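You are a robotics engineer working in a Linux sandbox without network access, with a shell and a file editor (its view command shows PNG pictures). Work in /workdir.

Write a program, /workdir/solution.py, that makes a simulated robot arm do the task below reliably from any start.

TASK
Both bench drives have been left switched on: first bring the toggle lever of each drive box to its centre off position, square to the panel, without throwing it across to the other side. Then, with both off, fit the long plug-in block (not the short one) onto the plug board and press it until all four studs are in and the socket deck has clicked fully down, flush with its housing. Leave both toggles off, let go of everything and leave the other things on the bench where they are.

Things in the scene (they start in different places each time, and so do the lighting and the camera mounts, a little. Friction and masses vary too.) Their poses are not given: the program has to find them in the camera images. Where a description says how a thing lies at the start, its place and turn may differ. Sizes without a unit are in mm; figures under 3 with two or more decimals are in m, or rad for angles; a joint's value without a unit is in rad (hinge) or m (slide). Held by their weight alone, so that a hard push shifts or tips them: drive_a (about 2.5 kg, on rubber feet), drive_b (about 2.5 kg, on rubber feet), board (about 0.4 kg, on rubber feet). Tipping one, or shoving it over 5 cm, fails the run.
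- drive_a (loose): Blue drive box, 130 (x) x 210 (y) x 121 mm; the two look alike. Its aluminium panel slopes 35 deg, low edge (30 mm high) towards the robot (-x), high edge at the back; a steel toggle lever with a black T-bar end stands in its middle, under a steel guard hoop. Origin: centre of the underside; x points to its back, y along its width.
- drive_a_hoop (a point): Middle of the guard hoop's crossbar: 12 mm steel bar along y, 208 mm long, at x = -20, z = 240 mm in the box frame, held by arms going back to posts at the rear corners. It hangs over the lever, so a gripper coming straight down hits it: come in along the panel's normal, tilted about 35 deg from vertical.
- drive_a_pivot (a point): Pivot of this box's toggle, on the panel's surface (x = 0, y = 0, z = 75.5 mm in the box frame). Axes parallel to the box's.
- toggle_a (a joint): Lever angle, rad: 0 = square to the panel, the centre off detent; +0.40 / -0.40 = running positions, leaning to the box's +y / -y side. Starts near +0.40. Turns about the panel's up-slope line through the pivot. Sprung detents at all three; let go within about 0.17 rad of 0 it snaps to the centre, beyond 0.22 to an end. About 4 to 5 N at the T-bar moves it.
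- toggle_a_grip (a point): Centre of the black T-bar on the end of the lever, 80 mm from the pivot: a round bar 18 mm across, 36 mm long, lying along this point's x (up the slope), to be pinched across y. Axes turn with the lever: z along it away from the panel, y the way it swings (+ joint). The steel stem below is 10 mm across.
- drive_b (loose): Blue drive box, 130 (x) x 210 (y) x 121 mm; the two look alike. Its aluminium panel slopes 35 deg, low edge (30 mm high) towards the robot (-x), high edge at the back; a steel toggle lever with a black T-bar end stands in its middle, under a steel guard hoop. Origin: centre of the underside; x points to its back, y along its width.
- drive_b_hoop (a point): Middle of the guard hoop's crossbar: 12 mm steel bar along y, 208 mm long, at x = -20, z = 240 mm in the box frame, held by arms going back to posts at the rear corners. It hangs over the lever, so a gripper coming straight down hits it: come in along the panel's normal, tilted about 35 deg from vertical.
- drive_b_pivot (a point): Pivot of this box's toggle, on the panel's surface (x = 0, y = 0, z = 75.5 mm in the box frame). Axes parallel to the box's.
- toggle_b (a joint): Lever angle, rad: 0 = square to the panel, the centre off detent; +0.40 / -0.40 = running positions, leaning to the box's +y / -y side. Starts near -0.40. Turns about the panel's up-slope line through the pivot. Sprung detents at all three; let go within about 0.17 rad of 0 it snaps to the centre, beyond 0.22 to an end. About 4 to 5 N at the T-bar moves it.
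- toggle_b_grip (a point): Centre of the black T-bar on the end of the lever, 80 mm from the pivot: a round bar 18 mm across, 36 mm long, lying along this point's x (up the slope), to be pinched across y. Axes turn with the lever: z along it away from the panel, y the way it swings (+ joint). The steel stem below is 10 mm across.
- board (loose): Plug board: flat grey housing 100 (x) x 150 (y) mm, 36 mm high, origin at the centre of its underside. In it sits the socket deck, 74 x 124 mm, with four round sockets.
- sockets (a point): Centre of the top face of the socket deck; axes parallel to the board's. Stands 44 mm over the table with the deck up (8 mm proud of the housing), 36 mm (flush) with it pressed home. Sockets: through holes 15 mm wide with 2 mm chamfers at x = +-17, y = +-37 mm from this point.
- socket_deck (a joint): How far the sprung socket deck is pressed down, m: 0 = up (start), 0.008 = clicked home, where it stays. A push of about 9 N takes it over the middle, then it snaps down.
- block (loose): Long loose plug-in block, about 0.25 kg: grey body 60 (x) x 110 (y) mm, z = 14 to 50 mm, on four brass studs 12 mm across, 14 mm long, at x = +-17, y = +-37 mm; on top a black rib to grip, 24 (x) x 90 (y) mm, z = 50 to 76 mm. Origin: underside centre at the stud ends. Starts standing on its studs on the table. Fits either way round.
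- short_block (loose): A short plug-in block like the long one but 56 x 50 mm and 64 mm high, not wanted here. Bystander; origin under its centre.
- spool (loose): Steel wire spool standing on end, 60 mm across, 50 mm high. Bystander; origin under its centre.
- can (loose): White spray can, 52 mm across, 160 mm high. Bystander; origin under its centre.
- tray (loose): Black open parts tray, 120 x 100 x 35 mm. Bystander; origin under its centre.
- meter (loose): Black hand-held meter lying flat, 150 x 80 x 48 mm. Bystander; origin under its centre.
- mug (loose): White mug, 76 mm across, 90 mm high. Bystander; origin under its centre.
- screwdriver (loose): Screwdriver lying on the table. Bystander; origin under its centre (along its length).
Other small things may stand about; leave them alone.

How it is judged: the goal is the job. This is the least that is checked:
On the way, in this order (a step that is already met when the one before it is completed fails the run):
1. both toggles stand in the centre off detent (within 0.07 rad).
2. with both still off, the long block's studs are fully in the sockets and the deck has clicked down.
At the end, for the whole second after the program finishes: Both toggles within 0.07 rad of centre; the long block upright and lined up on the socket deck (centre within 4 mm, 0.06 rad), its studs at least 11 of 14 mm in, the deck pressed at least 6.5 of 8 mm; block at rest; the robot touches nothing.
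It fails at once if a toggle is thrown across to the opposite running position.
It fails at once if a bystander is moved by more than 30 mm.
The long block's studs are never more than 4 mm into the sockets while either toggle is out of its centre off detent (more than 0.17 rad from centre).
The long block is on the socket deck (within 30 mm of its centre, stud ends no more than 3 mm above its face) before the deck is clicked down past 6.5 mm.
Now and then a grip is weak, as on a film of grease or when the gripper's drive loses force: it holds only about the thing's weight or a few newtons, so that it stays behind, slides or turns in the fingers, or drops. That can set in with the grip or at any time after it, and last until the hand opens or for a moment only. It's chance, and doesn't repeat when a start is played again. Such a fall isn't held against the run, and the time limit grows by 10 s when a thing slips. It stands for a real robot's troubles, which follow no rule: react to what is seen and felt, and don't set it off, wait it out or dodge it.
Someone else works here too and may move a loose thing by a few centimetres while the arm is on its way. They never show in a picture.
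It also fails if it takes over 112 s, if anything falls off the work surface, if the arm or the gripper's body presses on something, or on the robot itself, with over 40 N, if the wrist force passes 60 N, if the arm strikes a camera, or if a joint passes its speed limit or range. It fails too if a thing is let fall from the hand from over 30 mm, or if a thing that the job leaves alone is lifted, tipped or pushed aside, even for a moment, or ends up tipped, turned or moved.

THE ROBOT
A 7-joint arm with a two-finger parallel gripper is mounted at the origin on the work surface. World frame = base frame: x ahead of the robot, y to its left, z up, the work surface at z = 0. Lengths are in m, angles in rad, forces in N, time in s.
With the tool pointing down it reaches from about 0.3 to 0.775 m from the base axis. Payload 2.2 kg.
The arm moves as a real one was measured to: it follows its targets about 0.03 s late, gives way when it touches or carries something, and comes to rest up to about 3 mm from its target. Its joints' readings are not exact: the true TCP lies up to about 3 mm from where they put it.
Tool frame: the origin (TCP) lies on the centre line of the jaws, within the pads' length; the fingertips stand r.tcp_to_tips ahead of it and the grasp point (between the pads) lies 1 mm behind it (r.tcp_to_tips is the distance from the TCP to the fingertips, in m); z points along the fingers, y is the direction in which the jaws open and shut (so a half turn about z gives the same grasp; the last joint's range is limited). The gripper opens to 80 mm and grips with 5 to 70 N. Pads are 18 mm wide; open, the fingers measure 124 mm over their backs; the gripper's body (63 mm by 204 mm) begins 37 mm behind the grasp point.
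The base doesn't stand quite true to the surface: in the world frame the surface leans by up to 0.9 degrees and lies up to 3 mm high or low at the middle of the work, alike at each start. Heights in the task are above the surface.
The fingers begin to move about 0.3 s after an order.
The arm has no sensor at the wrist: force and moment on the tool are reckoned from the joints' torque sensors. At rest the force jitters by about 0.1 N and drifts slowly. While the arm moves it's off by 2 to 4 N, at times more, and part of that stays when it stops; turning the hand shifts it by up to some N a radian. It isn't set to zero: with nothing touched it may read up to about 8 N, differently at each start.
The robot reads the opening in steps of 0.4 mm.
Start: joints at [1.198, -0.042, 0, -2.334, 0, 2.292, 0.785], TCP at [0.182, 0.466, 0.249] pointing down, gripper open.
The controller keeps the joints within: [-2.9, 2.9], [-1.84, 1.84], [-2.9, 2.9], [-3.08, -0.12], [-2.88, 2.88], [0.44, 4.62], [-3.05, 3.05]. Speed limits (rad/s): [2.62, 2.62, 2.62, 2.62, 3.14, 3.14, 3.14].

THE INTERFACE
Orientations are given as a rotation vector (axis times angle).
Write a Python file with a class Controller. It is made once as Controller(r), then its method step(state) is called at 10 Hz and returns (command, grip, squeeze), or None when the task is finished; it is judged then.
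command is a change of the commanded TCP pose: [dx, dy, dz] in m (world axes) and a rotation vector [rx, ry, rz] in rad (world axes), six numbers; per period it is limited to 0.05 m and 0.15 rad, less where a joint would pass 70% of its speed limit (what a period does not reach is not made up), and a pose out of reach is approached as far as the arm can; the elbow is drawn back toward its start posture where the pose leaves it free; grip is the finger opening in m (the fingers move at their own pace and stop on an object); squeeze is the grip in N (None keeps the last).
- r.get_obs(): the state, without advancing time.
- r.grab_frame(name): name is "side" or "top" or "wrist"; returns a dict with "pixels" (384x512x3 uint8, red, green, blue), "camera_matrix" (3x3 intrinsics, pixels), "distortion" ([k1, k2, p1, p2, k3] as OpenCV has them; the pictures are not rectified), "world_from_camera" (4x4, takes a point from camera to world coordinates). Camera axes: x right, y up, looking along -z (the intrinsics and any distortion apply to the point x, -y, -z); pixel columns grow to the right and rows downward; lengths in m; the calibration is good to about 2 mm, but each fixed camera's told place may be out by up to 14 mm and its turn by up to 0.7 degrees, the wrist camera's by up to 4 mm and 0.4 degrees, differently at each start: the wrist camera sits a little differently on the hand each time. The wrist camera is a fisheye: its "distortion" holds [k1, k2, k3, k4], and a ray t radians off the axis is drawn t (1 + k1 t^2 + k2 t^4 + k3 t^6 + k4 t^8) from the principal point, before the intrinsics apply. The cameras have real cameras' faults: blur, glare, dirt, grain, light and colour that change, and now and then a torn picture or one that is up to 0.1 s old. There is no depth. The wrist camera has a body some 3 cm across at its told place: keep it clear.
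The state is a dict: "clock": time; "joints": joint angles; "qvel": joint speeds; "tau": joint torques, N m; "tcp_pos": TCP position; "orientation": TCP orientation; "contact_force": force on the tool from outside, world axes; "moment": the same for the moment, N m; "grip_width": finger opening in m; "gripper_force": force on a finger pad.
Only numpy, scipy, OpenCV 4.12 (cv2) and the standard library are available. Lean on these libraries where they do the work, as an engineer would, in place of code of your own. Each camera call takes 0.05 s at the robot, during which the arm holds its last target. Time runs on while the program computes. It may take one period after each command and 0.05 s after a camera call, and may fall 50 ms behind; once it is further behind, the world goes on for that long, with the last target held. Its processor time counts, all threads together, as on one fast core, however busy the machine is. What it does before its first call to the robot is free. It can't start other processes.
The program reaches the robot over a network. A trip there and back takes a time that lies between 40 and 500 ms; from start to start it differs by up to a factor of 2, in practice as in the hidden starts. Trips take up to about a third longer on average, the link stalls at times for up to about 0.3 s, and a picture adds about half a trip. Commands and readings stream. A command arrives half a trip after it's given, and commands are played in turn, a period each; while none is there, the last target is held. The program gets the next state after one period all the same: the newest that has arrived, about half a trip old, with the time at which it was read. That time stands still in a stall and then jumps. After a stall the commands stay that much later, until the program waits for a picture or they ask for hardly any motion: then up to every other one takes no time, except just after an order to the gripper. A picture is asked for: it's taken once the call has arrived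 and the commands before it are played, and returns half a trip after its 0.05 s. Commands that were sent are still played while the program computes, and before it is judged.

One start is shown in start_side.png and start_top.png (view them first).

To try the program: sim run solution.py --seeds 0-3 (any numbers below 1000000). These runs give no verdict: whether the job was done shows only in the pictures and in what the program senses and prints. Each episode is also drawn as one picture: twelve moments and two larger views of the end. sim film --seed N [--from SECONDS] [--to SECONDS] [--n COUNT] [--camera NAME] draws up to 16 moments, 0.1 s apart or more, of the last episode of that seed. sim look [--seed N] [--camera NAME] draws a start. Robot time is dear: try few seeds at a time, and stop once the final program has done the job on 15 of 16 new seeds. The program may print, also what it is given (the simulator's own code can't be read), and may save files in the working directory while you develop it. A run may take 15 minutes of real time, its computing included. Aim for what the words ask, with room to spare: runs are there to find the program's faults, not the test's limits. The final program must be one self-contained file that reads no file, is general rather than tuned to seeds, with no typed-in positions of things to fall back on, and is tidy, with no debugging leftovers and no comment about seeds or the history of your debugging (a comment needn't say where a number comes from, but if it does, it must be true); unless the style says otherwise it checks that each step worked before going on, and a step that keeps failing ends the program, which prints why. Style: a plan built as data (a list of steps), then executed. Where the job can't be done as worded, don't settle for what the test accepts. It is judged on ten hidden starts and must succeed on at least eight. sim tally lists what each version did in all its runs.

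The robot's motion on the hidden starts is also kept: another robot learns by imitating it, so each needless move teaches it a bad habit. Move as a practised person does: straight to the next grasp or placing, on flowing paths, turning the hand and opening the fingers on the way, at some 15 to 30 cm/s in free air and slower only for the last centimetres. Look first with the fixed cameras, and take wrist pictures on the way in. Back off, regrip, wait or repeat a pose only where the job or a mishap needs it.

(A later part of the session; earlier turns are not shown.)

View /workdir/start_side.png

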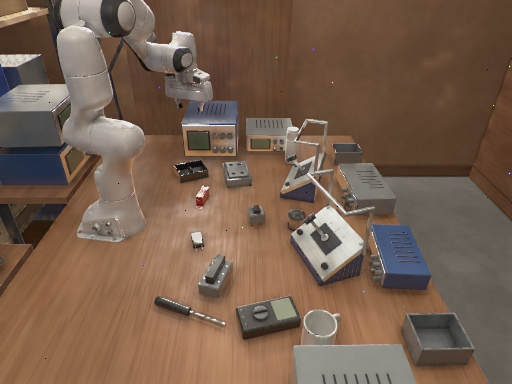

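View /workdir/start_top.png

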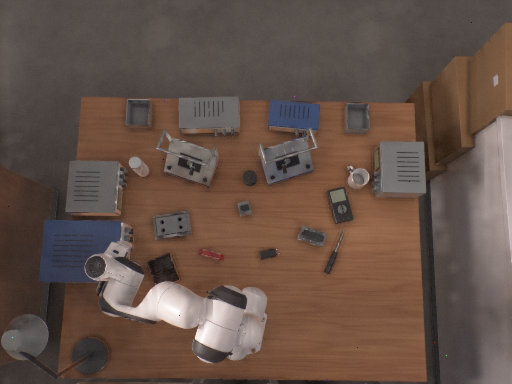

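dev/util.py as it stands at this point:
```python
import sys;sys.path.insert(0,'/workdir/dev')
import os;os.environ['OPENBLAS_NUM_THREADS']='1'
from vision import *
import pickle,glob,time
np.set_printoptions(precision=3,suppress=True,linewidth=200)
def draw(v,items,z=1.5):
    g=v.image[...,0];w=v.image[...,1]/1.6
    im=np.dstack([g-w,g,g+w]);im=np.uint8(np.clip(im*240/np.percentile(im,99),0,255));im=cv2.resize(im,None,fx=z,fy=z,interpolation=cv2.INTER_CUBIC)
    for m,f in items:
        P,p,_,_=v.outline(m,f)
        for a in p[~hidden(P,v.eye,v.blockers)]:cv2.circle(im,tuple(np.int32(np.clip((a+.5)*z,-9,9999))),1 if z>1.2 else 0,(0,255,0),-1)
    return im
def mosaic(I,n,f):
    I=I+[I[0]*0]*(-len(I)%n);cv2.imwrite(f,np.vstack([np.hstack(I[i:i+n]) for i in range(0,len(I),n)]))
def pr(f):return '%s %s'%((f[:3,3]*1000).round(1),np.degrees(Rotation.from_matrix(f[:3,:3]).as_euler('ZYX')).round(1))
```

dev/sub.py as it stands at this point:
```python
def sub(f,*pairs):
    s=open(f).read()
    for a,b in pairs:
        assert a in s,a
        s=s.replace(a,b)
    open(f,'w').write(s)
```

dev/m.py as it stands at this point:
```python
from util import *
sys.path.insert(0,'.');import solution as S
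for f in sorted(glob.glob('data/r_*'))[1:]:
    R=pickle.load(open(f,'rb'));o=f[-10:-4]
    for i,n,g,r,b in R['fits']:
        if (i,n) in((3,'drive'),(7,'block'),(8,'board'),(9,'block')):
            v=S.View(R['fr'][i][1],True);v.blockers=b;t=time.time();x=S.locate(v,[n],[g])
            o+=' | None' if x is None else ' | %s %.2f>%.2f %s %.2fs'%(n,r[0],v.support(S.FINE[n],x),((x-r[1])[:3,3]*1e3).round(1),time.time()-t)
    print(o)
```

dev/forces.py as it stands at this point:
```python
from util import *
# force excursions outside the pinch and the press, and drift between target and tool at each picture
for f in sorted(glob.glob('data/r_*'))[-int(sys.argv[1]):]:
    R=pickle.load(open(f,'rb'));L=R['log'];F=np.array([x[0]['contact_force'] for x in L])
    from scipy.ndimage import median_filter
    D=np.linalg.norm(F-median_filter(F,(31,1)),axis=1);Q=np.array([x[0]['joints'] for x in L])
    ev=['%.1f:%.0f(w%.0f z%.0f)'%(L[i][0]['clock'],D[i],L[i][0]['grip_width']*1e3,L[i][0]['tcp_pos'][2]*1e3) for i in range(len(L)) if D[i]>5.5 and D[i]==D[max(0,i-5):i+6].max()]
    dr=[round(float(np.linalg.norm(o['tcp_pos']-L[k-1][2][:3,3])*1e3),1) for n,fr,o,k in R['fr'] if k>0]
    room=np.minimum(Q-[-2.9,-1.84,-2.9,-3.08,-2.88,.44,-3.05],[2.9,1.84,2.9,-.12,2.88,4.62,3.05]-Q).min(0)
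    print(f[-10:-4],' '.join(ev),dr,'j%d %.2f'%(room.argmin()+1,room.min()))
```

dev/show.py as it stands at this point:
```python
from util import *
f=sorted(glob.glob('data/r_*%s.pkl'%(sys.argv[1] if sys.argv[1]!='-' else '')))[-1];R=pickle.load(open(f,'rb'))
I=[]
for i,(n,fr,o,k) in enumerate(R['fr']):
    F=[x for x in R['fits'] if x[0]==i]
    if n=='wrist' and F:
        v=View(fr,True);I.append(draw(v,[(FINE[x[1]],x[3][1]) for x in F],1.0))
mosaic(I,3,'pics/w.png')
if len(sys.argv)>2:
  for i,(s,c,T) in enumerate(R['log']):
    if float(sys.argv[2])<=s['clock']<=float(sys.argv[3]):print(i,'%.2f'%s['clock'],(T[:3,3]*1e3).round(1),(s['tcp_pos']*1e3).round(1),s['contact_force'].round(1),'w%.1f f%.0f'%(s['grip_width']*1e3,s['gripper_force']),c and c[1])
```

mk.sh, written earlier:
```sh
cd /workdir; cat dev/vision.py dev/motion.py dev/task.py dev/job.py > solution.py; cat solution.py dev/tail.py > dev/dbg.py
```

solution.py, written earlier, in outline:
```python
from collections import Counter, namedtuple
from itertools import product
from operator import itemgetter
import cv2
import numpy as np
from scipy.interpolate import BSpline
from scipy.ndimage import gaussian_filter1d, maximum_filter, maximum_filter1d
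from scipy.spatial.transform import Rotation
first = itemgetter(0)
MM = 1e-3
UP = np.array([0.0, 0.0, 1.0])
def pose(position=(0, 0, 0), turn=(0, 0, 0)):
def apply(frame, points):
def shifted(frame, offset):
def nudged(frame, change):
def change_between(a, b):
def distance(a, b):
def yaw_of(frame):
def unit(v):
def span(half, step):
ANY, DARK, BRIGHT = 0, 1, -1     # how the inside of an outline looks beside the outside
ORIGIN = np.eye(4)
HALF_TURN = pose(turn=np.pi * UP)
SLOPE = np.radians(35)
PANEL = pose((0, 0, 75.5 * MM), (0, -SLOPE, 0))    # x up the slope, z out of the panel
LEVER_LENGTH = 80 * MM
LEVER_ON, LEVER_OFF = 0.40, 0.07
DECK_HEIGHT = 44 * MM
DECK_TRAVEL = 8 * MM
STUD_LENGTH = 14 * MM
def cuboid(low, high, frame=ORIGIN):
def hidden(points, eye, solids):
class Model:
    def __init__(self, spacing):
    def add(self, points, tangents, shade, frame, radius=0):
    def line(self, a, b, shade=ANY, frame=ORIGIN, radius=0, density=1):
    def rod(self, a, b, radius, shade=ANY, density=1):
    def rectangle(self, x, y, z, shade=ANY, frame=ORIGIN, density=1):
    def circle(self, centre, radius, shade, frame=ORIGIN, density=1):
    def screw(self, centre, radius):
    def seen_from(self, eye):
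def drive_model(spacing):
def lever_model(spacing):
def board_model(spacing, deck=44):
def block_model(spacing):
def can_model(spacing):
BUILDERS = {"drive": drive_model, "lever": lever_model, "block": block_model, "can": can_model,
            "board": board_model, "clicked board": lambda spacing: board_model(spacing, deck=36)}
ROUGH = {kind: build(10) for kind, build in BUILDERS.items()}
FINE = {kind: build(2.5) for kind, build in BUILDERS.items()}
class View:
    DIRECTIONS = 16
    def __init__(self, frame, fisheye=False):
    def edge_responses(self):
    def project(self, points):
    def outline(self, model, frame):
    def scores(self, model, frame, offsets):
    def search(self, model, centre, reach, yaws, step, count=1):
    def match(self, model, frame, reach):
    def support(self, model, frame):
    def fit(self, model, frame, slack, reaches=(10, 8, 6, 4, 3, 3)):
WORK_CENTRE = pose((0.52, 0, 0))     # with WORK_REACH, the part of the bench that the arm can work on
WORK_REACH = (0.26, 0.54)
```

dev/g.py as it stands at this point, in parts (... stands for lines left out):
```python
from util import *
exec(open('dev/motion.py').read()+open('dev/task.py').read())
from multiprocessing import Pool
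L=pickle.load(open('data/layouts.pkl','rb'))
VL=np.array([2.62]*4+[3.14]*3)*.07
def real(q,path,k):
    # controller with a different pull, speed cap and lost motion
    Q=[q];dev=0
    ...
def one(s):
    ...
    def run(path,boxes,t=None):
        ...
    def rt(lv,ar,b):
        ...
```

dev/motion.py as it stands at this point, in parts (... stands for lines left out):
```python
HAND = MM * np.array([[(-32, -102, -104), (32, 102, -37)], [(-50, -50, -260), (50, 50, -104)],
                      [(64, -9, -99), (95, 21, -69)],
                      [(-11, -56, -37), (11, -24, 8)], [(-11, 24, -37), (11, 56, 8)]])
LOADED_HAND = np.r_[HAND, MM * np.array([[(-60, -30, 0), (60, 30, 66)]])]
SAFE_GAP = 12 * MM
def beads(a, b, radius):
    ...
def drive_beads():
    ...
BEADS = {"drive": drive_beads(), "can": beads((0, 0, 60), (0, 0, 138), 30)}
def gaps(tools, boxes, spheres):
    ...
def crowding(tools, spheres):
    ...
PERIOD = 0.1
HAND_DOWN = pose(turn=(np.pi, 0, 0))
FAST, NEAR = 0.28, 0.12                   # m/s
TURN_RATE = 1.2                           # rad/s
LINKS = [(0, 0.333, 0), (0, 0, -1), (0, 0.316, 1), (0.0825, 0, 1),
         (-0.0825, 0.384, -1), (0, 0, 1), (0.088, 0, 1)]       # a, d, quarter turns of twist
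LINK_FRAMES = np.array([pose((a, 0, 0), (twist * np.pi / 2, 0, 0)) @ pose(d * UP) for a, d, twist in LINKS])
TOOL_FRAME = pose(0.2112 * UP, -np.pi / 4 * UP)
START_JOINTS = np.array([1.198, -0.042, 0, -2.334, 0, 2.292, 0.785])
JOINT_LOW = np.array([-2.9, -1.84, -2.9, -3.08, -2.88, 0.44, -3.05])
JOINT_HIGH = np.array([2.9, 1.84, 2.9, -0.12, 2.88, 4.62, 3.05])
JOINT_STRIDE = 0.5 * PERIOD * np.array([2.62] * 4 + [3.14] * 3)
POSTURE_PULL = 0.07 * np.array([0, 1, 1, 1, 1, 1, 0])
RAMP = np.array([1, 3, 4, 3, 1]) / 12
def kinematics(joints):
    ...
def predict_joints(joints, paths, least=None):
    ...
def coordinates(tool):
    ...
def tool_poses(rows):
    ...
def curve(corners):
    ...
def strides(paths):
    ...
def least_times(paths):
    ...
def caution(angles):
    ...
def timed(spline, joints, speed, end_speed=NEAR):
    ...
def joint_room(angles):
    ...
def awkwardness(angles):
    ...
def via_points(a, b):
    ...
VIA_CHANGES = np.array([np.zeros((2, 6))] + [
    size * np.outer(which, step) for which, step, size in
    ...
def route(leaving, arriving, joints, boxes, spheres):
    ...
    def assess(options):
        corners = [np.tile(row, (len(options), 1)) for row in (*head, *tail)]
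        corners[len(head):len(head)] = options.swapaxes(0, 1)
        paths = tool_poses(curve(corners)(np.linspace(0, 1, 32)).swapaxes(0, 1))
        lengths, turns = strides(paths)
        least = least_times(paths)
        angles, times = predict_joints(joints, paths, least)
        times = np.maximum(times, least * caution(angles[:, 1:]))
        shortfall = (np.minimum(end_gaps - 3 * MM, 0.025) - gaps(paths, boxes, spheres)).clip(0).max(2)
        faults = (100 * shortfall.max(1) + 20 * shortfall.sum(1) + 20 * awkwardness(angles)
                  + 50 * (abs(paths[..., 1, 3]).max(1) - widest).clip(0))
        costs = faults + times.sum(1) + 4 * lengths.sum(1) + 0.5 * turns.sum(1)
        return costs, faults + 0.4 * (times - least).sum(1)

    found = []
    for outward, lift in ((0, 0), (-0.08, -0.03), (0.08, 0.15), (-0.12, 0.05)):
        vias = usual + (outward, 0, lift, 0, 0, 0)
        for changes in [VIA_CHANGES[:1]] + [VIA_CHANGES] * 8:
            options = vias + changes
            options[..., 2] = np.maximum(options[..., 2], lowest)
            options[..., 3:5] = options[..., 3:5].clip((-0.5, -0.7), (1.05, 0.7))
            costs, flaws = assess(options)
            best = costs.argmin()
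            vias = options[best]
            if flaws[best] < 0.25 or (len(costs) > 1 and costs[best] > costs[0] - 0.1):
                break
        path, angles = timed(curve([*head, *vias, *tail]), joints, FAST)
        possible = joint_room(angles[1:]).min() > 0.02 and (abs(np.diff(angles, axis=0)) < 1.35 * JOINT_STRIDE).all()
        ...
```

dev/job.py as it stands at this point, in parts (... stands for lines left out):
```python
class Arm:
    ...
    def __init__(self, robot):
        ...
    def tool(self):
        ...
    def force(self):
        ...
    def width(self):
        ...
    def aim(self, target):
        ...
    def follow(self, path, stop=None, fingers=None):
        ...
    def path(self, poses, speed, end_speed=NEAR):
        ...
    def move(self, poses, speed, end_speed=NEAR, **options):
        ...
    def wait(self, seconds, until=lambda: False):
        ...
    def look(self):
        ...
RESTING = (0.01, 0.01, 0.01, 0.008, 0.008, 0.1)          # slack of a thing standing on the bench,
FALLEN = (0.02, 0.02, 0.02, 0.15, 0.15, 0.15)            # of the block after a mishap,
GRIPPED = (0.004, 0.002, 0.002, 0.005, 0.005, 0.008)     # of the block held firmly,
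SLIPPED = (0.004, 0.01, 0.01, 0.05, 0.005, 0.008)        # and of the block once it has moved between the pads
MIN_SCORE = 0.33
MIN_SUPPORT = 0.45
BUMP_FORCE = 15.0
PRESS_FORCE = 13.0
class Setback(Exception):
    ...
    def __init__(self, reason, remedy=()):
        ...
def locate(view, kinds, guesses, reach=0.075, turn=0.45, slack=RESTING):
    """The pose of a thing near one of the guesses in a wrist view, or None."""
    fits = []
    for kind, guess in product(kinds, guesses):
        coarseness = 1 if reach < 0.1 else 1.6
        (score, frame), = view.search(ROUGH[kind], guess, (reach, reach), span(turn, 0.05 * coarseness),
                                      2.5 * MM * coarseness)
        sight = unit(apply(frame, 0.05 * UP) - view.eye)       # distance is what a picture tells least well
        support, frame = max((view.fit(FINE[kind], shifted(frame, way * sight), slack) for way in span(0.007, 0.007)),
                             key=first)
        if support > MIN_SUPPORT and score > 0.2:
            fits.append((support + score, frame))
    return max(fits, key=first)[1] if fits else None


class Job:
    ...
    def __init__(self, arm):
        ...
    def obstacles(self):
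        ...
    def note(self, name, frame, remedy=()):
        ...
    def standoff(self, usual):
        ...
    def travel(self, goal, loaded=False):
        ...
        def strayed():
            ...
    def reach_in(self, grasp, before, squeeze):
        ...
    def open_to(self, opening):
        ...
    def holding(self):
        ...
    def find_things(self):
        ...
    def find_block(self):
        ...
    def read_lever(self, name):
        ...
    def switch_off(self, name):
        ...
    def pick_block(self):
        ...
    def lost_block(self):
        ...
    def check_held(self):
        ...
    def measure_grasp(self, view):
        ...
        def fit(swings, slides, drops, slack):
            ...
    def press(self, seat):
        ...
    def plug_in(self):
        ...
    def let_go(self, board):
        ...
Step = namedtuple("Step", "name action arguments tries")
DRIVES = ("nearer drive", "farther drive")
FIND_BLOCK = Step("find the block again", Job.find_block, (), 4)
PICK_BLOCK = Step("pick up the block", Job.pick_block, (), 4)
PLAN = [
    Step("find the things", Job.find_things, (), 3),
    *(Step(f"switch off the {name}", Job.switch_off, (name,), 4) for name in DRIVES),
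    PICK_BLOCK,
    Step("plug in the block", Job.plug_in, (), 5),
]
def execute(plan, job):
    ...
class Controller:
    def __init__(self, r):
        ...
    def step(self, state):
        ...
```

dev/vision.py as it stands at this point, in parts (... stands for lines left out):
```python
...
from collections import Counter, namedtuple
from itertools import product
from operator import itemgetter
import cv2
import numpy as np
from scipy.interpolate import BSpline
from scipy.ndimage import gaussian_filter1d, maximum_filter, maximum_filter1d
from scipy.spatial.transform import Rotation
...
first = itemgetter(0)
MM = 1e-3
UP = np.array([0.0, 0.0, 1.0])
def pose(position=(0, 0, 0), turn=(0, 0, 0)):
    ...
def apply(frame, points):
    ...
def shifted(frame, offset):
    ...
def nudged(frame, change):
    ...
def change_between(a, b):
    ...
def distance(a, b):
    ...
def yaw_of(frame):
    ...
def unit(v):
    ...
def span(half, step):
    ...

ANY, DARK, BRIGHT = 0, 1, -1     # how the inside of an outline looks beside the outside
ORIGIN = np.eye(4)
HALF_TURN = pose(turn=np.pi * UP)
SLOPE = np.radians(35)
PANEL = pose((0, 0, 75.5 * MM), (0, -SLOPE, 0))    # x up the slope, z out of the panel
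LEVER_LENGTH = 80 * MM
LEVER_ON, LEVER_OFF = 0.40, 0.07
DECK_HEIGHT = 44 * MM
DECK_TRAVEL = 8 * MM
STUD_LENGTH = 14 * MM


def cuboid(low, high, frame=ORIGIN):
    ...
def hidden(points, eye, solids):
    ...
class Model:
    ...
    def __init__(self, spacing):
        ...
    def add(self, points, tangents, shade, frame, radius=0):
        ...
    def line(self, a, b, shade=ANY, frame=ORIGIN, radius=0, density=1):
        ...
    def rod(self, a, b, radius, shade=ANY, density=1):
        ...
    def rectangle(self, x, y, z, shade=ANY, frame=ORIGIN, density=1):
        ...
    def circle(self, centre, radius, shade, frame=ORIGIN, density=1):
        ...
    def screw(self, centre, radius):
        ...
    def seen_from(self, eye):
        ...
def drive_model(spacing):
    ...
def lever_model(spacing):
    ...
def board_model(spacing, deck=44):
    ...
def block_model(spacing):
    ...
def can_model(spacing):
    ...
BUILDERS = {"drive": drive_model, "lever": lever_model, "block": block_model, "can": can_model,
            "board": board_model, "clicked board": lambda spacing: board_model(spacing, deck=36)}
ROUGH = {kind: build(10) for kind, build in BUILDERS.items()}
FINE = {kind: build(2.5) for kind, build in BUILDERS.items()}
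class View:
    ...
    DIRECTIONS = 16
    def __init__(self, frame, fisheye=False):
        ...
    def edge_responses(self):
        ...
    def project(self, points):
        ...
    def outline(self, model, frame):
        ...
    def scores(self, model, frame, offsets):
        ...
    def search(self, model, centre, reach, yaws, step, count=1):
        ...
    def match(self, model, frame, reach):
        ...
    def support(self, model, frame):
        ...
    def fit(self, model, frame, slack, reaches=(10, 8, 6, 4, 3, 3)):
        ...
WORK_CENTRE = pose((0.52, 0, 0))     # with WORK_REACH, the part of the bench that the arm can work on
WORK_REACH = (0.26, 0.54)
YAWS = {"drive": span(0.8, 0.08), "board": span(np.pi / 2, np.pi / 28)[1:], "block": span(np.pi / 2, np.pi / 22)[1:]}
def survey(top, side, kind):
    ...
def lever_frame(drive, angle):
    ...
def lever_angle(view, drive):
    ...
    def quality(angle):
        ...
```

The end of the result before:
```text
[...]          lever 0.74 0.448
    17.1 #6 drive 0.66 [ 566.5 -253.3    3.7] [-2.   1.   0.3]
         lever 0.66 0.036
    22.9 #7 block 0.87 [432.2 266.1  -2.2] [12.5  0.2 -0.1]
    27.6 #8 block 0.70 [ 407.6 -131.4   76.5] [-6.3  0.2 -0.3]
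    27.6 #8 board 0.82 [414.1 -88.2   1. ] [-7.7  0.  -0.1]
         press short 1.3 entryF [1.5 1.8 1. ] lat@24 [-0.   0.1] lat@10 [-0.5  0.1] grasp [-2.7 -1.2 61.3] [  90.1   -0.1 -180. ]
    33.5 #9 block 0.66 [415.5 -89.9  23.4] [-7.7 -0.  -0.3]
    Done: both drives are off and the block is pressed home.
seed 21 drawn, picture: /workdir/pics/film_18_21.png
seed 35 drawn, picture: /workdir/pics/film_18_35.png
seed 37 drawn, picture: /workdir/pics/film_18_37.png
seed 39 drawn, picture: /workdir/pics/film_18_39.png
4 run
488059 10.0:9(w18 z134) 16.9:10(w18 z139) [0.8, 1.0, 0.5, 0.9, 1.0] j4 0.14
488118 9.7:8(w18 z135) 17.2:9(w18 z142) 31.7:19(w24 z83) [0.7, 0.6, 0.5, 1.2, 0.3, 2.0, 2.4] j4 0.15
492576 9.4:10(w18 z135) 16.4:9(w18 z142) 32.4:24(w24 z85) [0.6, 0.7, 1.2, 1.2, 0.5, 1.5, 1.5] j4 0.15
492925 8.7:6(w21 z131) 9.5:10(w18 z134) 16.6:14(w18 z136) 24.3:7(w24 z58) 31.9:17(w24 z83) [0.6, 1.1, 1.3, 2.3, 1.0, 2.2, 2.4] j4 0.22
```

```bash
cd /workdir; cat > dev/n.py <<'E'
from util import *
sys.path.insert(0,'.');from solution import *
R=pickle.load(open(glob.glob('data/r_*488059.pkl')[0],'rb'))
class A:pass
a=A();a.robot=A();a.robot.grab_frame=lambda n:[x[1] for x in R['fr'] if x[0]==n][0];a.target=R['log'][0][2];a.wait=lambda t:iter(())
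J=Job(a);list(J.find_things())
for i,n,g,r,b in R['fits']:
    if n=='drive':J.note(DRIVES[i>4],r[1])
    if n=='block':K=r[1]
s,c,T=R['log'][-1];sp=J.obstacles();K,B,G=choose_rib_grasp(T,K,J.things['board'],sp);print(pr(T),pr(G),s['joints'],pr(J.things['can']))
for h in np.arange(0,.12,.02):print(h,gaps([shifted(T,h*UP)],LOADED_HAND,sp))
w=kept_clear(shifted(T,.1*UP),sp);v=kept_clear(board_viewpoint(B,G,.03),sp);print(pr(w),pr(v),gaps([T,w,v],LOADED_HAND,sp))
import solution
t0=solution.timed
def t(*a):
    p,q=t0(*a);print(len(p),gaps(p,LOADED_HAND,sp).min(0),gaps(p,LOADED_HAND,sp).argmin(0),joint_room(q).min(0),(abs(np.diff(q,axis=0))/JOINT_STRIDE).max(),awkwardness(q));return p,q
solution.timed=t
print(route([T,w],[shifted(v,.025*UP),v],s['joints'],LOADED_HAND,sp) is None)
E
python3 dev/n.py
```

```text
[486.  265.2  60.2] [  27.4   20.3 -180. ] [ 0.   0.  64.4] [ 90.   20.1 180. ] [ 0.557  0.605 -0.064 -1.892  0.053  2.14   0.769] [528.  466.6  -5.4] [1.7 0.  0. ]
0.0 [[0.013 0.035 0.079 0.119 0.065 0.059]]
0.02 [[0.009 0.035 0.091 0.119 0.059 0.058]]
0.04 [[0.016 0.035 0.09  0.119 0.057 0.06 ]]
0.06 [[0.016 0.035 0.078 0.12  0.054 0.063]]
0.08 [[0.    0.035 0.07  0.124 0.054 0.067]]
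0.1 [[-0.004  0.036  0.066  0.128  0.06   0.071]]
[450.9 246.1 160.2] [  27.4   20.3 -180. ] [ 433.2 -193.6  138.8] [-94.7  20.1 180. ] [[0.013 0.035 0.079 0.119 0.065 0.059]
 [0.016 0.047 0.064 0.133 0.055 0.077]
 [0.04  0.091 0.096 0.095 0.151 0.085]]
29 [0.005 0.028 0.037 0.095 0.04  0.037] [ 3  4  8 28  5  7] [2.343 1.235 2.49  0.34  2.346 1.666 1.515] 0.6713610889665882 0.0
28 [0.005 0.03  0.029 0.092 0.044 0.042] [ 3  4 12 16  5  7] [2.343 1.235 2.478 0.404 2.343 1.658 1.517] 0.7085518571325261 0.0
30 [0.005 0.028 0.028 0.026 0.04  0.025] [ 3  4  7 17  6 15] [2.343 1.235 2.511 0.69  2.351 1.491 1.503] 0.5872684750558674 0.0
30 [0.005 0.03  0.042 0.084 0.044 0.05 ] [ 3  4 14 18  5  7] [2.343 1.235 2.509 0.385 2.349 1.664 1.513] 0.7196581055611887 0.0
True
```

```bash
cd /workdir; python3 - <<'E'
import sys;sys.path.insert(0,'dev')
from sub import sub
s=open('dev/motion.py').read();a=s.index("        possible = joint_room")
s=s[:a]+'''        spare = (gaps(path, boxes, spheres) - np.minimum(end_gaps - 6 * MM, 3 * MM)).min()
        flaw = awkwardness(angles) + 50 * max(0, -spare)
        if (spare > -4 * MM and joint_room(angles[1:]).min() > 0.02
                and (abs(np.diff(angles, axis=0)) < 1.35 * JOINT_STRIDE).all()):
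            if flaw < 0.05:
                return path
            found.append((flaw, path))
    return min(found, key=first)[1] if found else None
'''
open('dev/motion.py','w').write(s)
s=open('dev/job.py').read();a=s.index("    fits = []");b=s.index("    return max(fits")
s=s[:a]+'''    fits, coarseness = [], 1 if reach < 0.1 else 1.3
    for kind, guess in product(kinds, guesses):
        peaks = view.search(ROUGH[kind], guess, (reach, reach), span(turn, 0.05 * coarseness),
                            2.5 * MM * coarseness, count=4)
        for score, frame in peaks:
            if score > max(0.2, 0.6 * peaks[0][0]):
                support, frame = view.fit(FINE[kind], frame, slack)
                if support > MIN_SUPPORT:
                    fits.append((2 * support + score, frame))
'''+s[b:]
open('dev/job.py','w').write(s)
sub('dev/vision.py',("LEVER_ON, LEVER_OFF = 0.40, 0.07","LEVER_ON = 0.40\nLEVER_OFF = 0.12       # a free lever seen this near to the middle is in the centre detent"))
E
sh mk.sh; python3 dev/m.py | cut -d'|' -f1,5; sim run dev/dbg.py --seeds 35,100-106; python3 dev/forces.py 8
```

```text
411737 | block 0.61>0.53 [ -1.3 -26.7  -5. ] 0.20s
411916 | block 0.64>0.64 [0. 0. 0.] 0.19s
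412233 | block 0.71>0.71 [0. 0. 0.] 0.18s
412283 | block 0.73>0.73 [0. 0. 0.] 0.19s
631476 | block 0.47>0.47 [ 29.4 -37.7   2.9] 0.17s 
634459 | block 0.62>0.62 [0. 0. 0.] 0.19s
635151 | block 0.72>0.72 [0. 0. 0.] 0.20s
635422 | block 0.59>0.59 [0. 0. 0.] 0.20s
700993 | block 0.77>0.77 [0. 0. 0.] 0.17s
704231 | block 0.70>0.70 [0. 0. 0.] 0.19s
488059 
488118 | block 0.58>0.56 [-0.3  0.4  0.7] 0.19s
492576 | block 0.66>0.66 [0. 0. 0.] 0.20s
492925 | block 0.59>0.59 [-0.  -0.1  0.1] 0.18s
seed 35: ran (46.22 s, 3.71 s of it while the program computed)
  peaks (forces smoothed over 0.04 s; joint_speed as a share of its limit): {'wrist_N': 22.96, 'joint_speed': 0.58}; upsets: ['block was moved 22 mm at 3.8 s']
  printed:
    rec 1799220661127
    5.8 #3 drive 0.69 [566.5 121.6  -5.3] [-27.7   0.5  -0.4]
         lever 0.76 -0.388
    9.5 #4 drive 0.70 [565.4 121.2  -5.5] [-27.4   0.6  -0.5]
         lever 0.52 0.024
    12.9 #5 drive 0.69 [ 588.9 -314.6    0.3] [-4.8  0.6  0. ]
         lever 0.69 0.424
    16.4 #6 drive 0.79 [ 588.4 -314.9    1.6] [-5.1  0.6 -0.1]
         lever 0.51 0.000
    21.3 #7 block 0.77 [485.7 265.1  -4.3] [-62.6   0.   -0.2]
    26.5 #8 block 0.64 [ 430.4 -191.6   73.9] [175.3  -0.3   0.1]
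    26.5 #8 block 0.69 [ 430.3 -192.4   73.3] [175.4  -0.3   1.5]
    26.5 #8 board 0.84 [ 431.6 -220.7    2.1] [175.6  -0.2   0. ]
         press short 0.0 entryF [1.1 1.2 1. ] lat@24 [0.2 0.1] lat@10 [0.  0.4] grasp [-2.   1.  63.9] [ 90.   20.1 180. ]
    32.2 #9 block 0.74 [ 433.8 -217.5   18.9] [176.5  -0.3   0. ]
    32.2 #10 block 0.72 [ 433.8 -217.6   19. ] [176.5  -0.3  -0. ]
    Could not plug in the block: the block doesn't sit flush. Trying again.
    32.2 #11 block 0.71 [ 432.9 -218.4   19.7] [-3.5  1.  -0.4]
    34.9 #12 block 0.73 [ 434.6 -220.    19.9] [175.6   0.6   0.2]
    38.3 #13 block 0.65 [ 431.2 -180.8   79.5] [175.7  -0.2   0.2]
    38.3 #13 block 0.63 [ 431.1 -182.1   78.9] [175.7  -0.2   1.8]
    38.3 #13 board 0.77 [ 431.6 -221.7    1.9] [175.5  -0.1   0. ]
         press short -1.2 entryF [0.8 0.9 1.1] lat@24 [-0.1  0.4] lat@10 [-0.1  0.5] grasp [-2.3 -0.8 62.2] [ 89.9   0.  180. ]
    44.3 #14 block 0.71 [ 432.5 -221.6   22.8] [175.4  -0.    0.1]
    Done: both drives are off and the block is pressed home.
seed 100: ran (32.97 s, 1.9 s of it while the program computed)
  peaks (forces smoothed over 0.04 s; joint_speed as a share of its limit): {'wrist_N': 25.25, 'joint_speed': 0.53}
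  printed:
    rec 1799220666167
    5.6 #3 drive 0.67 [606.6 286.2  -8.4] [-23.4   0.7  -0.1]
         lever 0.57 0.304
    9.4 #4 drive 0.57 [604.  286.9  -8.1] [-23.    0.8  -0.1]
         lever 0.45 0.048
    12.4 #5 drive 0.68 [ 593.3 -166.4   -1.5] [-26.3   0.6  -0.3]
         lever 0.57 -0.472
    16.2 #6 drive 0.66 [ 591.2 -166.5   -1.1] [-25.8   0.8  -0.3]
         lever 0.70 0.024
    19.4 #7 block 0.73 [ 296.8 -325.8    5.4] [-86.8  -0.2  -0. ]
    24.4 #8 block 0.65 [380.7 153.8  61.6] [0.1 0.4 0. ]
    24.4 #8 block 0.60 [380.8 154.6  59.9] [0.2 0.4 2.3]
    24.4 #8 board 0.78 [381.6 199.7  -0.2] [-0.5 -0.  -0.1]
         press short -2.0 entryF [1.2 1.2 3.4] lat@24 [-0.2  0.1] lat@10 [-0.7 -0.6] grasp [ 0.3  1.7 63.8] [  90.    0. -180.]
    30.9 #9 block 0.68 [382.1 199.6  22.3] [-1.   0.1 -0.1]
    Done: both drives are off and the block is pressed home.
seed 101: ran (34.7 s, 2.05 s of it while the program computed)
  peaks (forces smoothed over 0.04 s; joint_speed as a share of its limit): {'wrist_N': 26.45, 'joint_speed': 0.52}
  printed:
    rec 1799220666181
    6.0 #3 drive 0.73 [589.4 119.8  -3.5] [2.5 0.3 0.1]
         lever 0.77 -0.388
    9.8 #4 drive 0.65 [588.6 119.1  -3.5] [3.3 0.4 0.2]
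         lever 0.80 0.048
    12.8 #5 drive 0.73 [ 616.1 -239.1    0.5] [17.  -0.5  0.1]
         lever 0.63 0.436
    16.7 #6 drive 0.66 [ 615.2 -240.7    2.4] [17.4 -0.2  0.3]
         lever 0.80 0.036
    20.6 #7 block 0.78 [ 384.5 -270.5    5.3] [-33.   -0.   -0.3]
    25.8 #8 block 0.64 [285.7 269.3  69.3] [-12.8   0.3  -0. ]
    25.8 #8 block 0.70 [284.8 269.6  64.5] [-12.6   0.4   2.6]
    25.8 #8 board 0.77 [298.8 313.7  -0.5] [-11.9   0.   -0.1]
         press short 1.3 entryF [2.  0.7 0.8] lat@24 [-0.  0.] lat@10 [ 0.1 -0.1] grasp [-1.4  0.3 61.8] [ 90.   -0.1 180. ]
    32.6 #9 block 0.72 [299.4 313.4  22.6] [-12.    0.2  -0.1]
    Done: both drives are off and the block is pressed home.
seed 102: ran (32.66 s, 1.96 s of it while the program computed)
  peaks (forces smoothed over 0.04 s; joint_speed as a share of its limit): {'wrist_N': 14.83, 'joint_speed': 0.57}; upsets: ['block was moved 26 mm at 12.0 s']
  printed:
    rec 1799220665906
    5.5 #3 drive 0.62 [681.4 188.8  -6.4] [-1.4  0.7 -0.4]
         lever 0.66 -0.388
    9.3 #4 drive 0.65 [680.3 189.1  -6.4] [-1.1  0.8 -0.2]
         lever 0.63 0.036
    12.3 #5 drive 0.69 [ 642.7 -234.5    0.6] [-3.4  0.7 -0. ]
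         lever 0.64 0.424
    16.0 #6 drive 0.67 [ 641.9 -235.2    0.4] [-3.   0.8  0.1]
         lever 0.51 0.024
    19.2 #7 block 0.74 [ 412.6 -262.4   -1.3] [-116.2   -0.1   -0. ]
    24.4 #8 block 0.61 [524.7 217.   68.3] [-8.1 -0.2 -0.1]
    24.4 #8 block 0.31 [530.  254.9  57.1] [-8.1 -0.2 27.7]
    24.4 #8 board 0.80 [522.7 245.1  -6.5] [-8.2  0.1  0. ]
         press short 0.5 entryF [0.8 1.3 1.6] lat@24 [ 0.1 -0.2] lat@10 [-0.1 -0.1] grasp [-0.4 -2.5 65.6] [  89.9   28.7 -180. ]
    30.7 #9 block 0.65 [523.3 245.3  16. ] [-8.1  0.3 -0.2]
    Done: both drives are off and the block is pressed home.
seed 103: stopped at 29.14 s: the arm or the gripper's body pressed on something with over 40 N (gripper body/arm wrist3 on drive_a_c8) (29.14 s, 2.88 s of it while the program computed)
  peaks (forces smoothed over 0.04 s; joint_speed as a share of its limit): {'wrist_N': 26.04, 'joint_speed': 0.52}; upsets: ['block was moved 18 mm at 12.9 s']
  printed:
    rec 1799220729591
    6.3 #3 drive 0.72 [665.4 153.2  -4.1] [-9.9  0.6 -0.2]
         lever 0.83 -0.376
    10.3 #4 drive 0.75 [665.  154.5  -4. ] [-10.3   0.7  -0.3]
         lever 0.50 0.012
    13.3 #5 drive 0.72 [ 607.1 -203.4    1.3] [24.   0.4 -0.1]
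         lever 0.68 0.412
    16.9 #6 drive 0.72 [ 606.5 -203.3    2.6] [23.7  0.5 -0.1]
         lever 0.53 -0.012
    20.8 #7 block 0.80 [ 488.4 -316.7    4.8] [-168.4   -0.1    0.1]
    Could not plug in the block: the block slipped out of the fingers. Trying again.
    25.2 #8 block 0.64 [ 569.9 -206.5  -14.6] [24.  -2.9 -0.1]
    27.4 #9 block 0.57 [ 556.6 -182.6  -19.7] [-156.    -3.9    1.6]
seed 104: ran (42.31 s, 3.24 s of it while the program computed)
  peaks (forces smoothed over 0.04 s; joint_speed as a share of its limit): {'wrist_N': 19.69, 'joint_speed': 0.64}
  printed:
    rec 1799220734628
    6.3 #3 drive 0.67 [611.  183.7  -4.2] [-17.3   0.2  -0.2]
         lever 0.57 0.460
    10.4 #4 drive 0.67 [609.3 184.3  -4.6] [-17.1   0.4  -0.3]
         lever 0.58 0.036
    13.6 #5 drive 0.73 [ 619.2 -178.     1.1] [ 8.   0.6 -0.1]
         lever 0.52 -0.412
    17.7 #6 drive 0.69 [ 617.9 -179.2    1.8] [ 8.6  0.8 -0.2]
         lever 0.49 0.012
    20.9 #7 block 0.81 [ 366.8 -235.     4.9] [-66.3  -0.   -0.2]
    Could not plug in the block: the block slipped out of the fingers. Trying again.
    25.5 #8 block 0.80 [ 365.9 -238.1    3.5] [-65.8   0.1  -1.5]
    28.3 #9 block 0.81 [ 366.9 -235.8    4.8] [-65.7   0.   -0.8]
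    33.7 #10 block 0.62 [466.5 274.3  70.1] [-8.   0.1 -0. ]
    33.7 #10 block 0.68 [466.9 276.8  69.8] [-8.2  0.1  1.2]
    33.7 #10 board 0.78 [474.5 321.9  -1.8] [-7.8  0.1 -0. ]
         press short 1.5 entryF [1.3 2.  2.7] lat@24 [ 0.6 -0.4] lat@10 [ 0.3 -1.3] grasp [-0.1  1.4 60.8] [  89.9   -0.  -179.9]
    40.1 #11 block 0.65 [475.4 323.1  22.8] [-7.9  0.3  0.1]
    Done: both drives are off and the block is pressed home.
seed 105: ran (33.51 s, 2.11 s of it while the program computed)
  peaks (forces smoothed over 0.04 s; joint_speed as a share of its limit): {'wrist_N': 19.13, 'joint_speed': 0.53}; upsets: ['block was moved 29 mm at 4.9 s']
  printed:
    rec 1799220742133
    5.2 #3 drive 0.72 [673.3 191.8  -3.1] [ 2.7  0.8 -0.3]
         lever 0.73 0.424
    8.7 #4 drive 0.65 [672.7 191.9  -3.7] [ 3.3  0.9 -0. ]
         lever 0.69 0.036
    11.6 #5 drive 0.66 [ 627.2 -131.8    2. ] [31.2  0.7 -0.2]
         lever 0.71 -0.412
    15.4 #6 drive 0.73 [ 625.7 -133.8    4.7] [31.2  0.8 -0.1]
         lever 0.71 0.000
    19.4 #7 block 0.81 [548.8 198.9  -1.2] [-26.  -0.  -0.]
    24.9 #8 block 0.80 [ 460.1 -183.4   74.9] [175.6  -0.1  -0.5]
    24.9 #8 board 0.76 [ 490.4 -264.4    4.9] [176.1  -0.2  -0.2]
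         press short -1.7 entryF [1.4 1.1 0.9] lat@24 [-0.2 -0. ] lat@10 [-0.2  0. ] grasp [ -4.5 -11.4  64.2] [ 89.7 -20.1 180. ]
    31.3 #9 block 0.00 False
    31.3 #10 block 0.52 [ 490.4 -264.6   30.2] [175.2  -0.3  -0.1]
    Done: both drives are off and the block is pressed home.
seed 106: ran (29.65 s, 2.12 s of it while the program computed)
  peaks (forces smoothed over 0.04 s; joint_speed as a share of its limit): {'wrist_N': 12.51, 'joint_speed': 0.64}
  printed:
    rec 1799220759482
    5.9 #3 drive 0.77 [608.8 126.5  -1.2] [-13.3   0.8   0.1]
         lever 0.72 0.436
    9.5 #4 drive 0.69 [607.6 126.7  -0.3] [-13.5   0.8   0. ]
         lever 0.51 0.024
    12.1 #5 drive 0.74 [ 666.8 -128.     2.3] [12.7 -0.2 -0. ]
         lever 0.80 -0.412
    15.5 #6 drive 0.77 [ 666.3 -129.3    3.9] [12.4 -0.1 -0.1]
         lever 0.70 0.000
    18.6 #7 block 0.85 [ 498.1 -224.8    4.9] [-35.4   0.1  -0.1]
    22.7 #8 block 0.74 [431.   61.1  71.5] [-8.1  0.2  0.1]
    22.7 #8 board 0.73 [437.1 109.4   0.7] [-7.5  0.1 -0.2]
         press short 1.6 entryF [1.6 2.3 1.1] lat@24 [ 0.2 -0.1] lat@10 [ 0.3 -0.2] grasp [-1.7  1.9 62.9] [  90.   -11.5 -179.9]
    27.7 #9 block 0.80 [438.8 110.   25.1] [-7.4 -0.1 -0.2]
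    Done: both drives are off and the block is pressed home.
seed 35 drawn, picture: /workdir/pics/film_26_35.png
seed 100 drawn, picture: /workdir/pics/film_26_100.png
seed 101 drawn, picture: /workdir/pics/film_26_101.png
seed 102 drawn, picture: /workdir/pics/film_26_102.png
seed 103 drawn, picture: /workdir/pics/film_26_103.png
seed 104 drawn, picture: /workdir/pics/film_26_104.png
seed 105 drawn, picture: /workdir/pics/film_26_105.png
seed 106 drawn, picture: /workdir/pics/film_26_106.png
8 run
661127 9.0:10(w18 z134) 15.9:9(w18 z139) 30.9:17(w24 z88) 37.1:7(w31 z85) 43.1:23(w24 z85) [0.8, 1.0, 0.5, 0.8, 1.0, 1.3, 2.1, 2.1, 2.1, 0.8, 1.4, 1.0] j4 0.14
665906 9.0:11(w18 z133) 15.4:9(w18 z139) 29.3:15(w24 z81) [0.8, 0.7, 0.6, 0.6, 1.3, 0.7, 2.2] j4 0.49
666167 9.1:16(w18 z137) 15.7:9(w18 z135) 29.7:25(w24 z83) [1.2, 0.7, 0.6, 1.2, 1.1, 1.6, 2.5] j4 0.20
666181 9.6:10(w18 z135) 16.1:8(w18 z137) 31.3:25(w24 z84) [0.7, 0.6, 0.9, 0.5, 0.7, 1.4, 1.9] j4 0.16
729591 9.9:11(w18 z135) 16.4:8(w18 z139) 24.1:6(w24 z75) 27.4:17(w48 z145) 28.9:19(w48 z121) [0.9, 0.7, 1.0, 0.9, 1.1, 0.8, 6.6] j4 0.33
734628 10.0:8(w18 z135) 17.2:9(w18 z140) 38.9:19(w24 z82) [0.9, 1.0, 1.5, 1.1, 0.8, 1.4, 0.4, 2.3, 1.5] j4 0.31
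742133 8.0:10(w18 z135) 14.9:7(w18 z141) 23.1:6(w24 z162) 29.9:19(w24 z89) [0.8, 0.6, 0.3, 2.0, 0.4, 1.5, 1.7, 1.7] j4 0.27
759482 8.9:10(w18 z139) 14.9:10(w18 z141) 26.3:27(w24 z87) [0.9, 0.9, 1.4, 0.8, 1.4, 2.5, 2.4] j4 0.35
```

```bash
cd /workdir; python3 dev/show.py 734628 23 26.5;  python3 dev/show.py 729591 22.8 26.5; cp pics/w.png pics/a.png; python3 dev/show.py 661127; cp pics/w.png pics/b.png; python3 dev/show.py 666167; cp pics/w.png pics/c.png;  python3 dev/show.py 742133; python3 -c "
import cv2,numpy as np
def t(f,i):return cv2.imread('pics/%s.png'%f)[i//3*512:][:512,i%3*640:][:,:640]
cv2.imwrite('pics/w.png',np.vstack([np.hstack([t('a',4),t('a',5),t('a',6)]),np.hstack([t('b',6),t('c',0),t('w',7)])]))"; sim film --seed 103 --from 23 --to 29 --n 12 --camera side
```

View /workdir/pics/w.png

```text
162 23.06 [ 367.  -234.8   66.9] [ 365.7 -234.7   84.1] [-0.6 -1.3  2.6] w48.2 f0 0.0
163 23.14 [ 367.  -234.8   66.9] [ 365.3 -234.5   78. ] [ 0.4 -2.5  1.2] w48.2 f0 0.0
164 23.24 [ 367.  -234.8   66.9] [ 365.4 -234.7   71. ] [-0.4 -1.8  1.6] w48.2 f0 0.0
165 23.33 [ 367.  -234.8   66.9] [ 365.7 -234.9   67.5] [-0.5 -1.7  1.9] w47.0 f0 0.0
166 23.46 [ 367.  -234.8   66.9] [ 365.9 -234.9   66.3] [-0.9 -1.6  2. ] w36.3 f0 0.0
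167 23.55 [ 367.  -234.8   66.9] [ 365.9 -234.9   66.3] [-0.7 -1.3  2.1] w27.3 f0 0.0
168 23.64 [ 367.  -234.8   69.2] [ 366.  -234.9   66.3] [-1.3 -1.6  2.2] w23.7 f60 0.0
169 23.75 [ 367.1 -234.4   78.3] [ 366.  -234.9   66.3] [-0.9 -1.4  3. ] w23.7 f60 0.0
170 23.86 [ 368.3 -231.8   96.2] [ 366.1 -235.1   66.3] [-1.1 -2.   2.1] w24.1 f11 0.0
171 23.96 [ 372.  -223.1  119.3] [ 366.1 -235.1   66.3] [-0.7 -2.1  2.3] w24.1 f10 0.0
172 24.06 [ 378.6 -206.1  139.5] [ 366.1 -235.1   66.3] [-1.  -2.3  2.2] w24.1 f10 0.0
173 24.13 [ 386.2 -183.4  152.4] [ 366.1 -235.1   66.3] [-1.2 -2.2  2.1] w24.1 f10 0.0
174 24.24 [ 393.  -157.8  158.9] [ 366.4 -235.2   67. ] [-1.3 -2.  -0.6] w24.1 f10 0.0
175 24.36 [ 398.4 -131.1  161. ] [ 368.3 -235.2   77. ] [-0.2 -2.4 -2. ] w24.1 f10 0.0
176 24.44 [ 398.4 -131.1  161. ] [ 370.3 -233.5   94.3] [-0.1 -1.9  0. ] w19.0 f0 0.048
177 24.53 [ 398.4 -131.1  161. ] [ 373.8 -226.1  119.1] [ 0.8 -4.1  1.4] w4.0 f0 0.048
178 24.63 [ 398.4 -131.1  161. ] [ 380.1 -207.3  141.9] [ 0.5 -3.9  2.6] w0.4 f0 0.048
179 24.75 [ 398.4 -131.1  161. ] [ 389.1 -177.7  155.1] [-0.6 -3.   1.6] w0.4 f0 0.048
180 24.85 [ 398.4 -131.1  161. ] [ 395.6 -151.7  158.4] [-0.5 -2.9  2.3] w0.4 f0 0.048
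181 24.94 [ 398.4 -131.1  161. ] [ 399.8 -128.9  159.4] [1.1 2.6 0.8] w0.4 f0 0.048
182 25.01 [ 398.4 -131.1  161. ] [ 400.1 -123.1  159.7] [0.7 2.1 1.1] w0.4 f0 0.048
183 25.11 [ 398.4 -131.1  161. ] [ 397.6 -130.9  159.8] [-1.  -2.6  1.2] w0.4 f0 0.048
184 25.23 [ 398.4 -131.1  161. ] [ 396.7 -133.8  159.9] [-0.6 -1.4  1.2] w1.6 f0 0.048
185 25.30 [ 398.4 -131.1  161. ] [ 397.3 -131.7  159.9] [-1.2 -1.   1.6] w6.7 f0 0.048
186 25.44 [ 398.4 -131.1  161. ] [ 397.6 -131.   159.9] [-1.  -1.1  1.4] w20.1 f0 0.048
187 25.54 [ 397.3 -132.9  159.7] [ 397.3 -131.8  159.9] [ 0.  -0.8  1.5] w30.4 f0 0.048
159 22.88 [ 488.5 -316.6   69.3] [ 487.9 -314.4   89.2] [-3.3 -0.4  2.6] w48.2 f0 0.0
160 22.97 [ 488.5 -316.6   69.3] [ 487.8 -314.8   83.9] [-3.8 -0.7  2.6] w48.2 f0 0.0
161 23.10 [ 488.5 -316.6   69.3] [ 487.9 -315.1   77.8] [-2.9 -0.4  1.7] w48.2 f0 0.0
162 23.23 [ 488.5 -316.6   69.3] [ 488.  -315.2   73.5] [-2.8  0.2  1.6] w47.0 f0 0.0
163 23.31 [ 488.5 -316.6   69.3] [ 487.9 -315.2   70.8] [-3.3  0.1  1.1] w40.3 f0 0.0
164 23.41 [ 488.5 -316.6   69.3] [ 488.  -315.4   69.6] [-3.4 -0.5  1.6] w30.8 f0 0.0
165 23.51 [ 488.5 -316.6   71.5] [ 488.6 -315.4   69.9] [-3.   0.1  1.5] w23.7 f60 0.0
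166 23.57 [ 488.3 -316.2   80.5] [ 488.6 -315.4   69.9] [-3.1  0.1  2. ] w23.7 f60 0.0
167 23.73 [ 487.2 -313.4   98.3] [ 488.6 -315.4   69.9] [-3.2  0.3  2. ] w23.7 f25 0.0
168 23.82 [ 483.3 -304.5  121. ] [ 488.7 -315.4   69.9] [-3.6  0.4  2.5] w23.7 f20 0.0
169 23.93 [ 475.6 -287.9  140.8] [ 488.7 -315.5   69.8] [-4.1  0.8  3.1] w23.7 f20 0.0
170 23.99 [ 464.9 -266.7  153.6] [ 488.7 -315.5   69.9] [-3.6  0.4  0.3] w23.7 f20 0.0
171 24.13 [ 452.2 -243.9  160.6] [ 489.1 -315.9   75. ] [-3.1 -0.3 -4.2] w23.7 f20 0.0
172 24.19 [ 438.  -221.1  163.5] [ 489.4 -315.7   83.4] [-4.4  0.5 -3.2] w23.7 f20 0.0
173 24.28 [ 438.  -221.1  163.5] [ 488.5 -312.6  104.7] [-3.6 -2.5 -0.6] w11.1 f0 0.048
174 24.38 [ 438.  -221.1  163.5] [ 484.9 -302.4  130. ] [-3.6 -2.4  1.8] w1.6 f0 0.048
175 24.48 [ 438.  -221.1  163.5] [ 476.3 -282.7  150.1] [-2.  -1.7  2.6] w0.4 f0 0.048
176 24.57 [ 438.  -221.1  163.5] [ 464.4 -258.5  159.6] [-3.3 -2.2  1.2] w0.4 f0 0.048
177 24.65 [ 438.  -221.1  163.5] [ 454.7 -241.   162.7] [-2.6 -2.8  2.2] w0.4 f0 0.048
178 24.83 [ 438.  -221.1  163.5] [ 435.8 -213.1  166.2] [-4.3  1.9  2.4] w0.4 f0 0.048
179 24.88 [ 438.  -221.1  163.5] [ 436.5 -215.8  166.2] [-4.1  0.2  2.5] w0.4 f0 0.048
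180 24.96 [ 438.  -221.1  163.5] [ 437.5 -221.1  164.6] [-3.1 -1.7  2.8] w0.4 f0 0.048
181 25.10 [ 438.  -221.1  163.5] [ 438.1 -221.6  162.6] [-3.5 -1.   2.8] w5.1 f0 0.048
182 25.23 [ 440.3 -220.2  162.7] [ 439.2 -220.1  163.6] [-3.1 -0.5  2.6] w17.8 f0 0.048
picture: /workdir/pics/part_2_103.png
```

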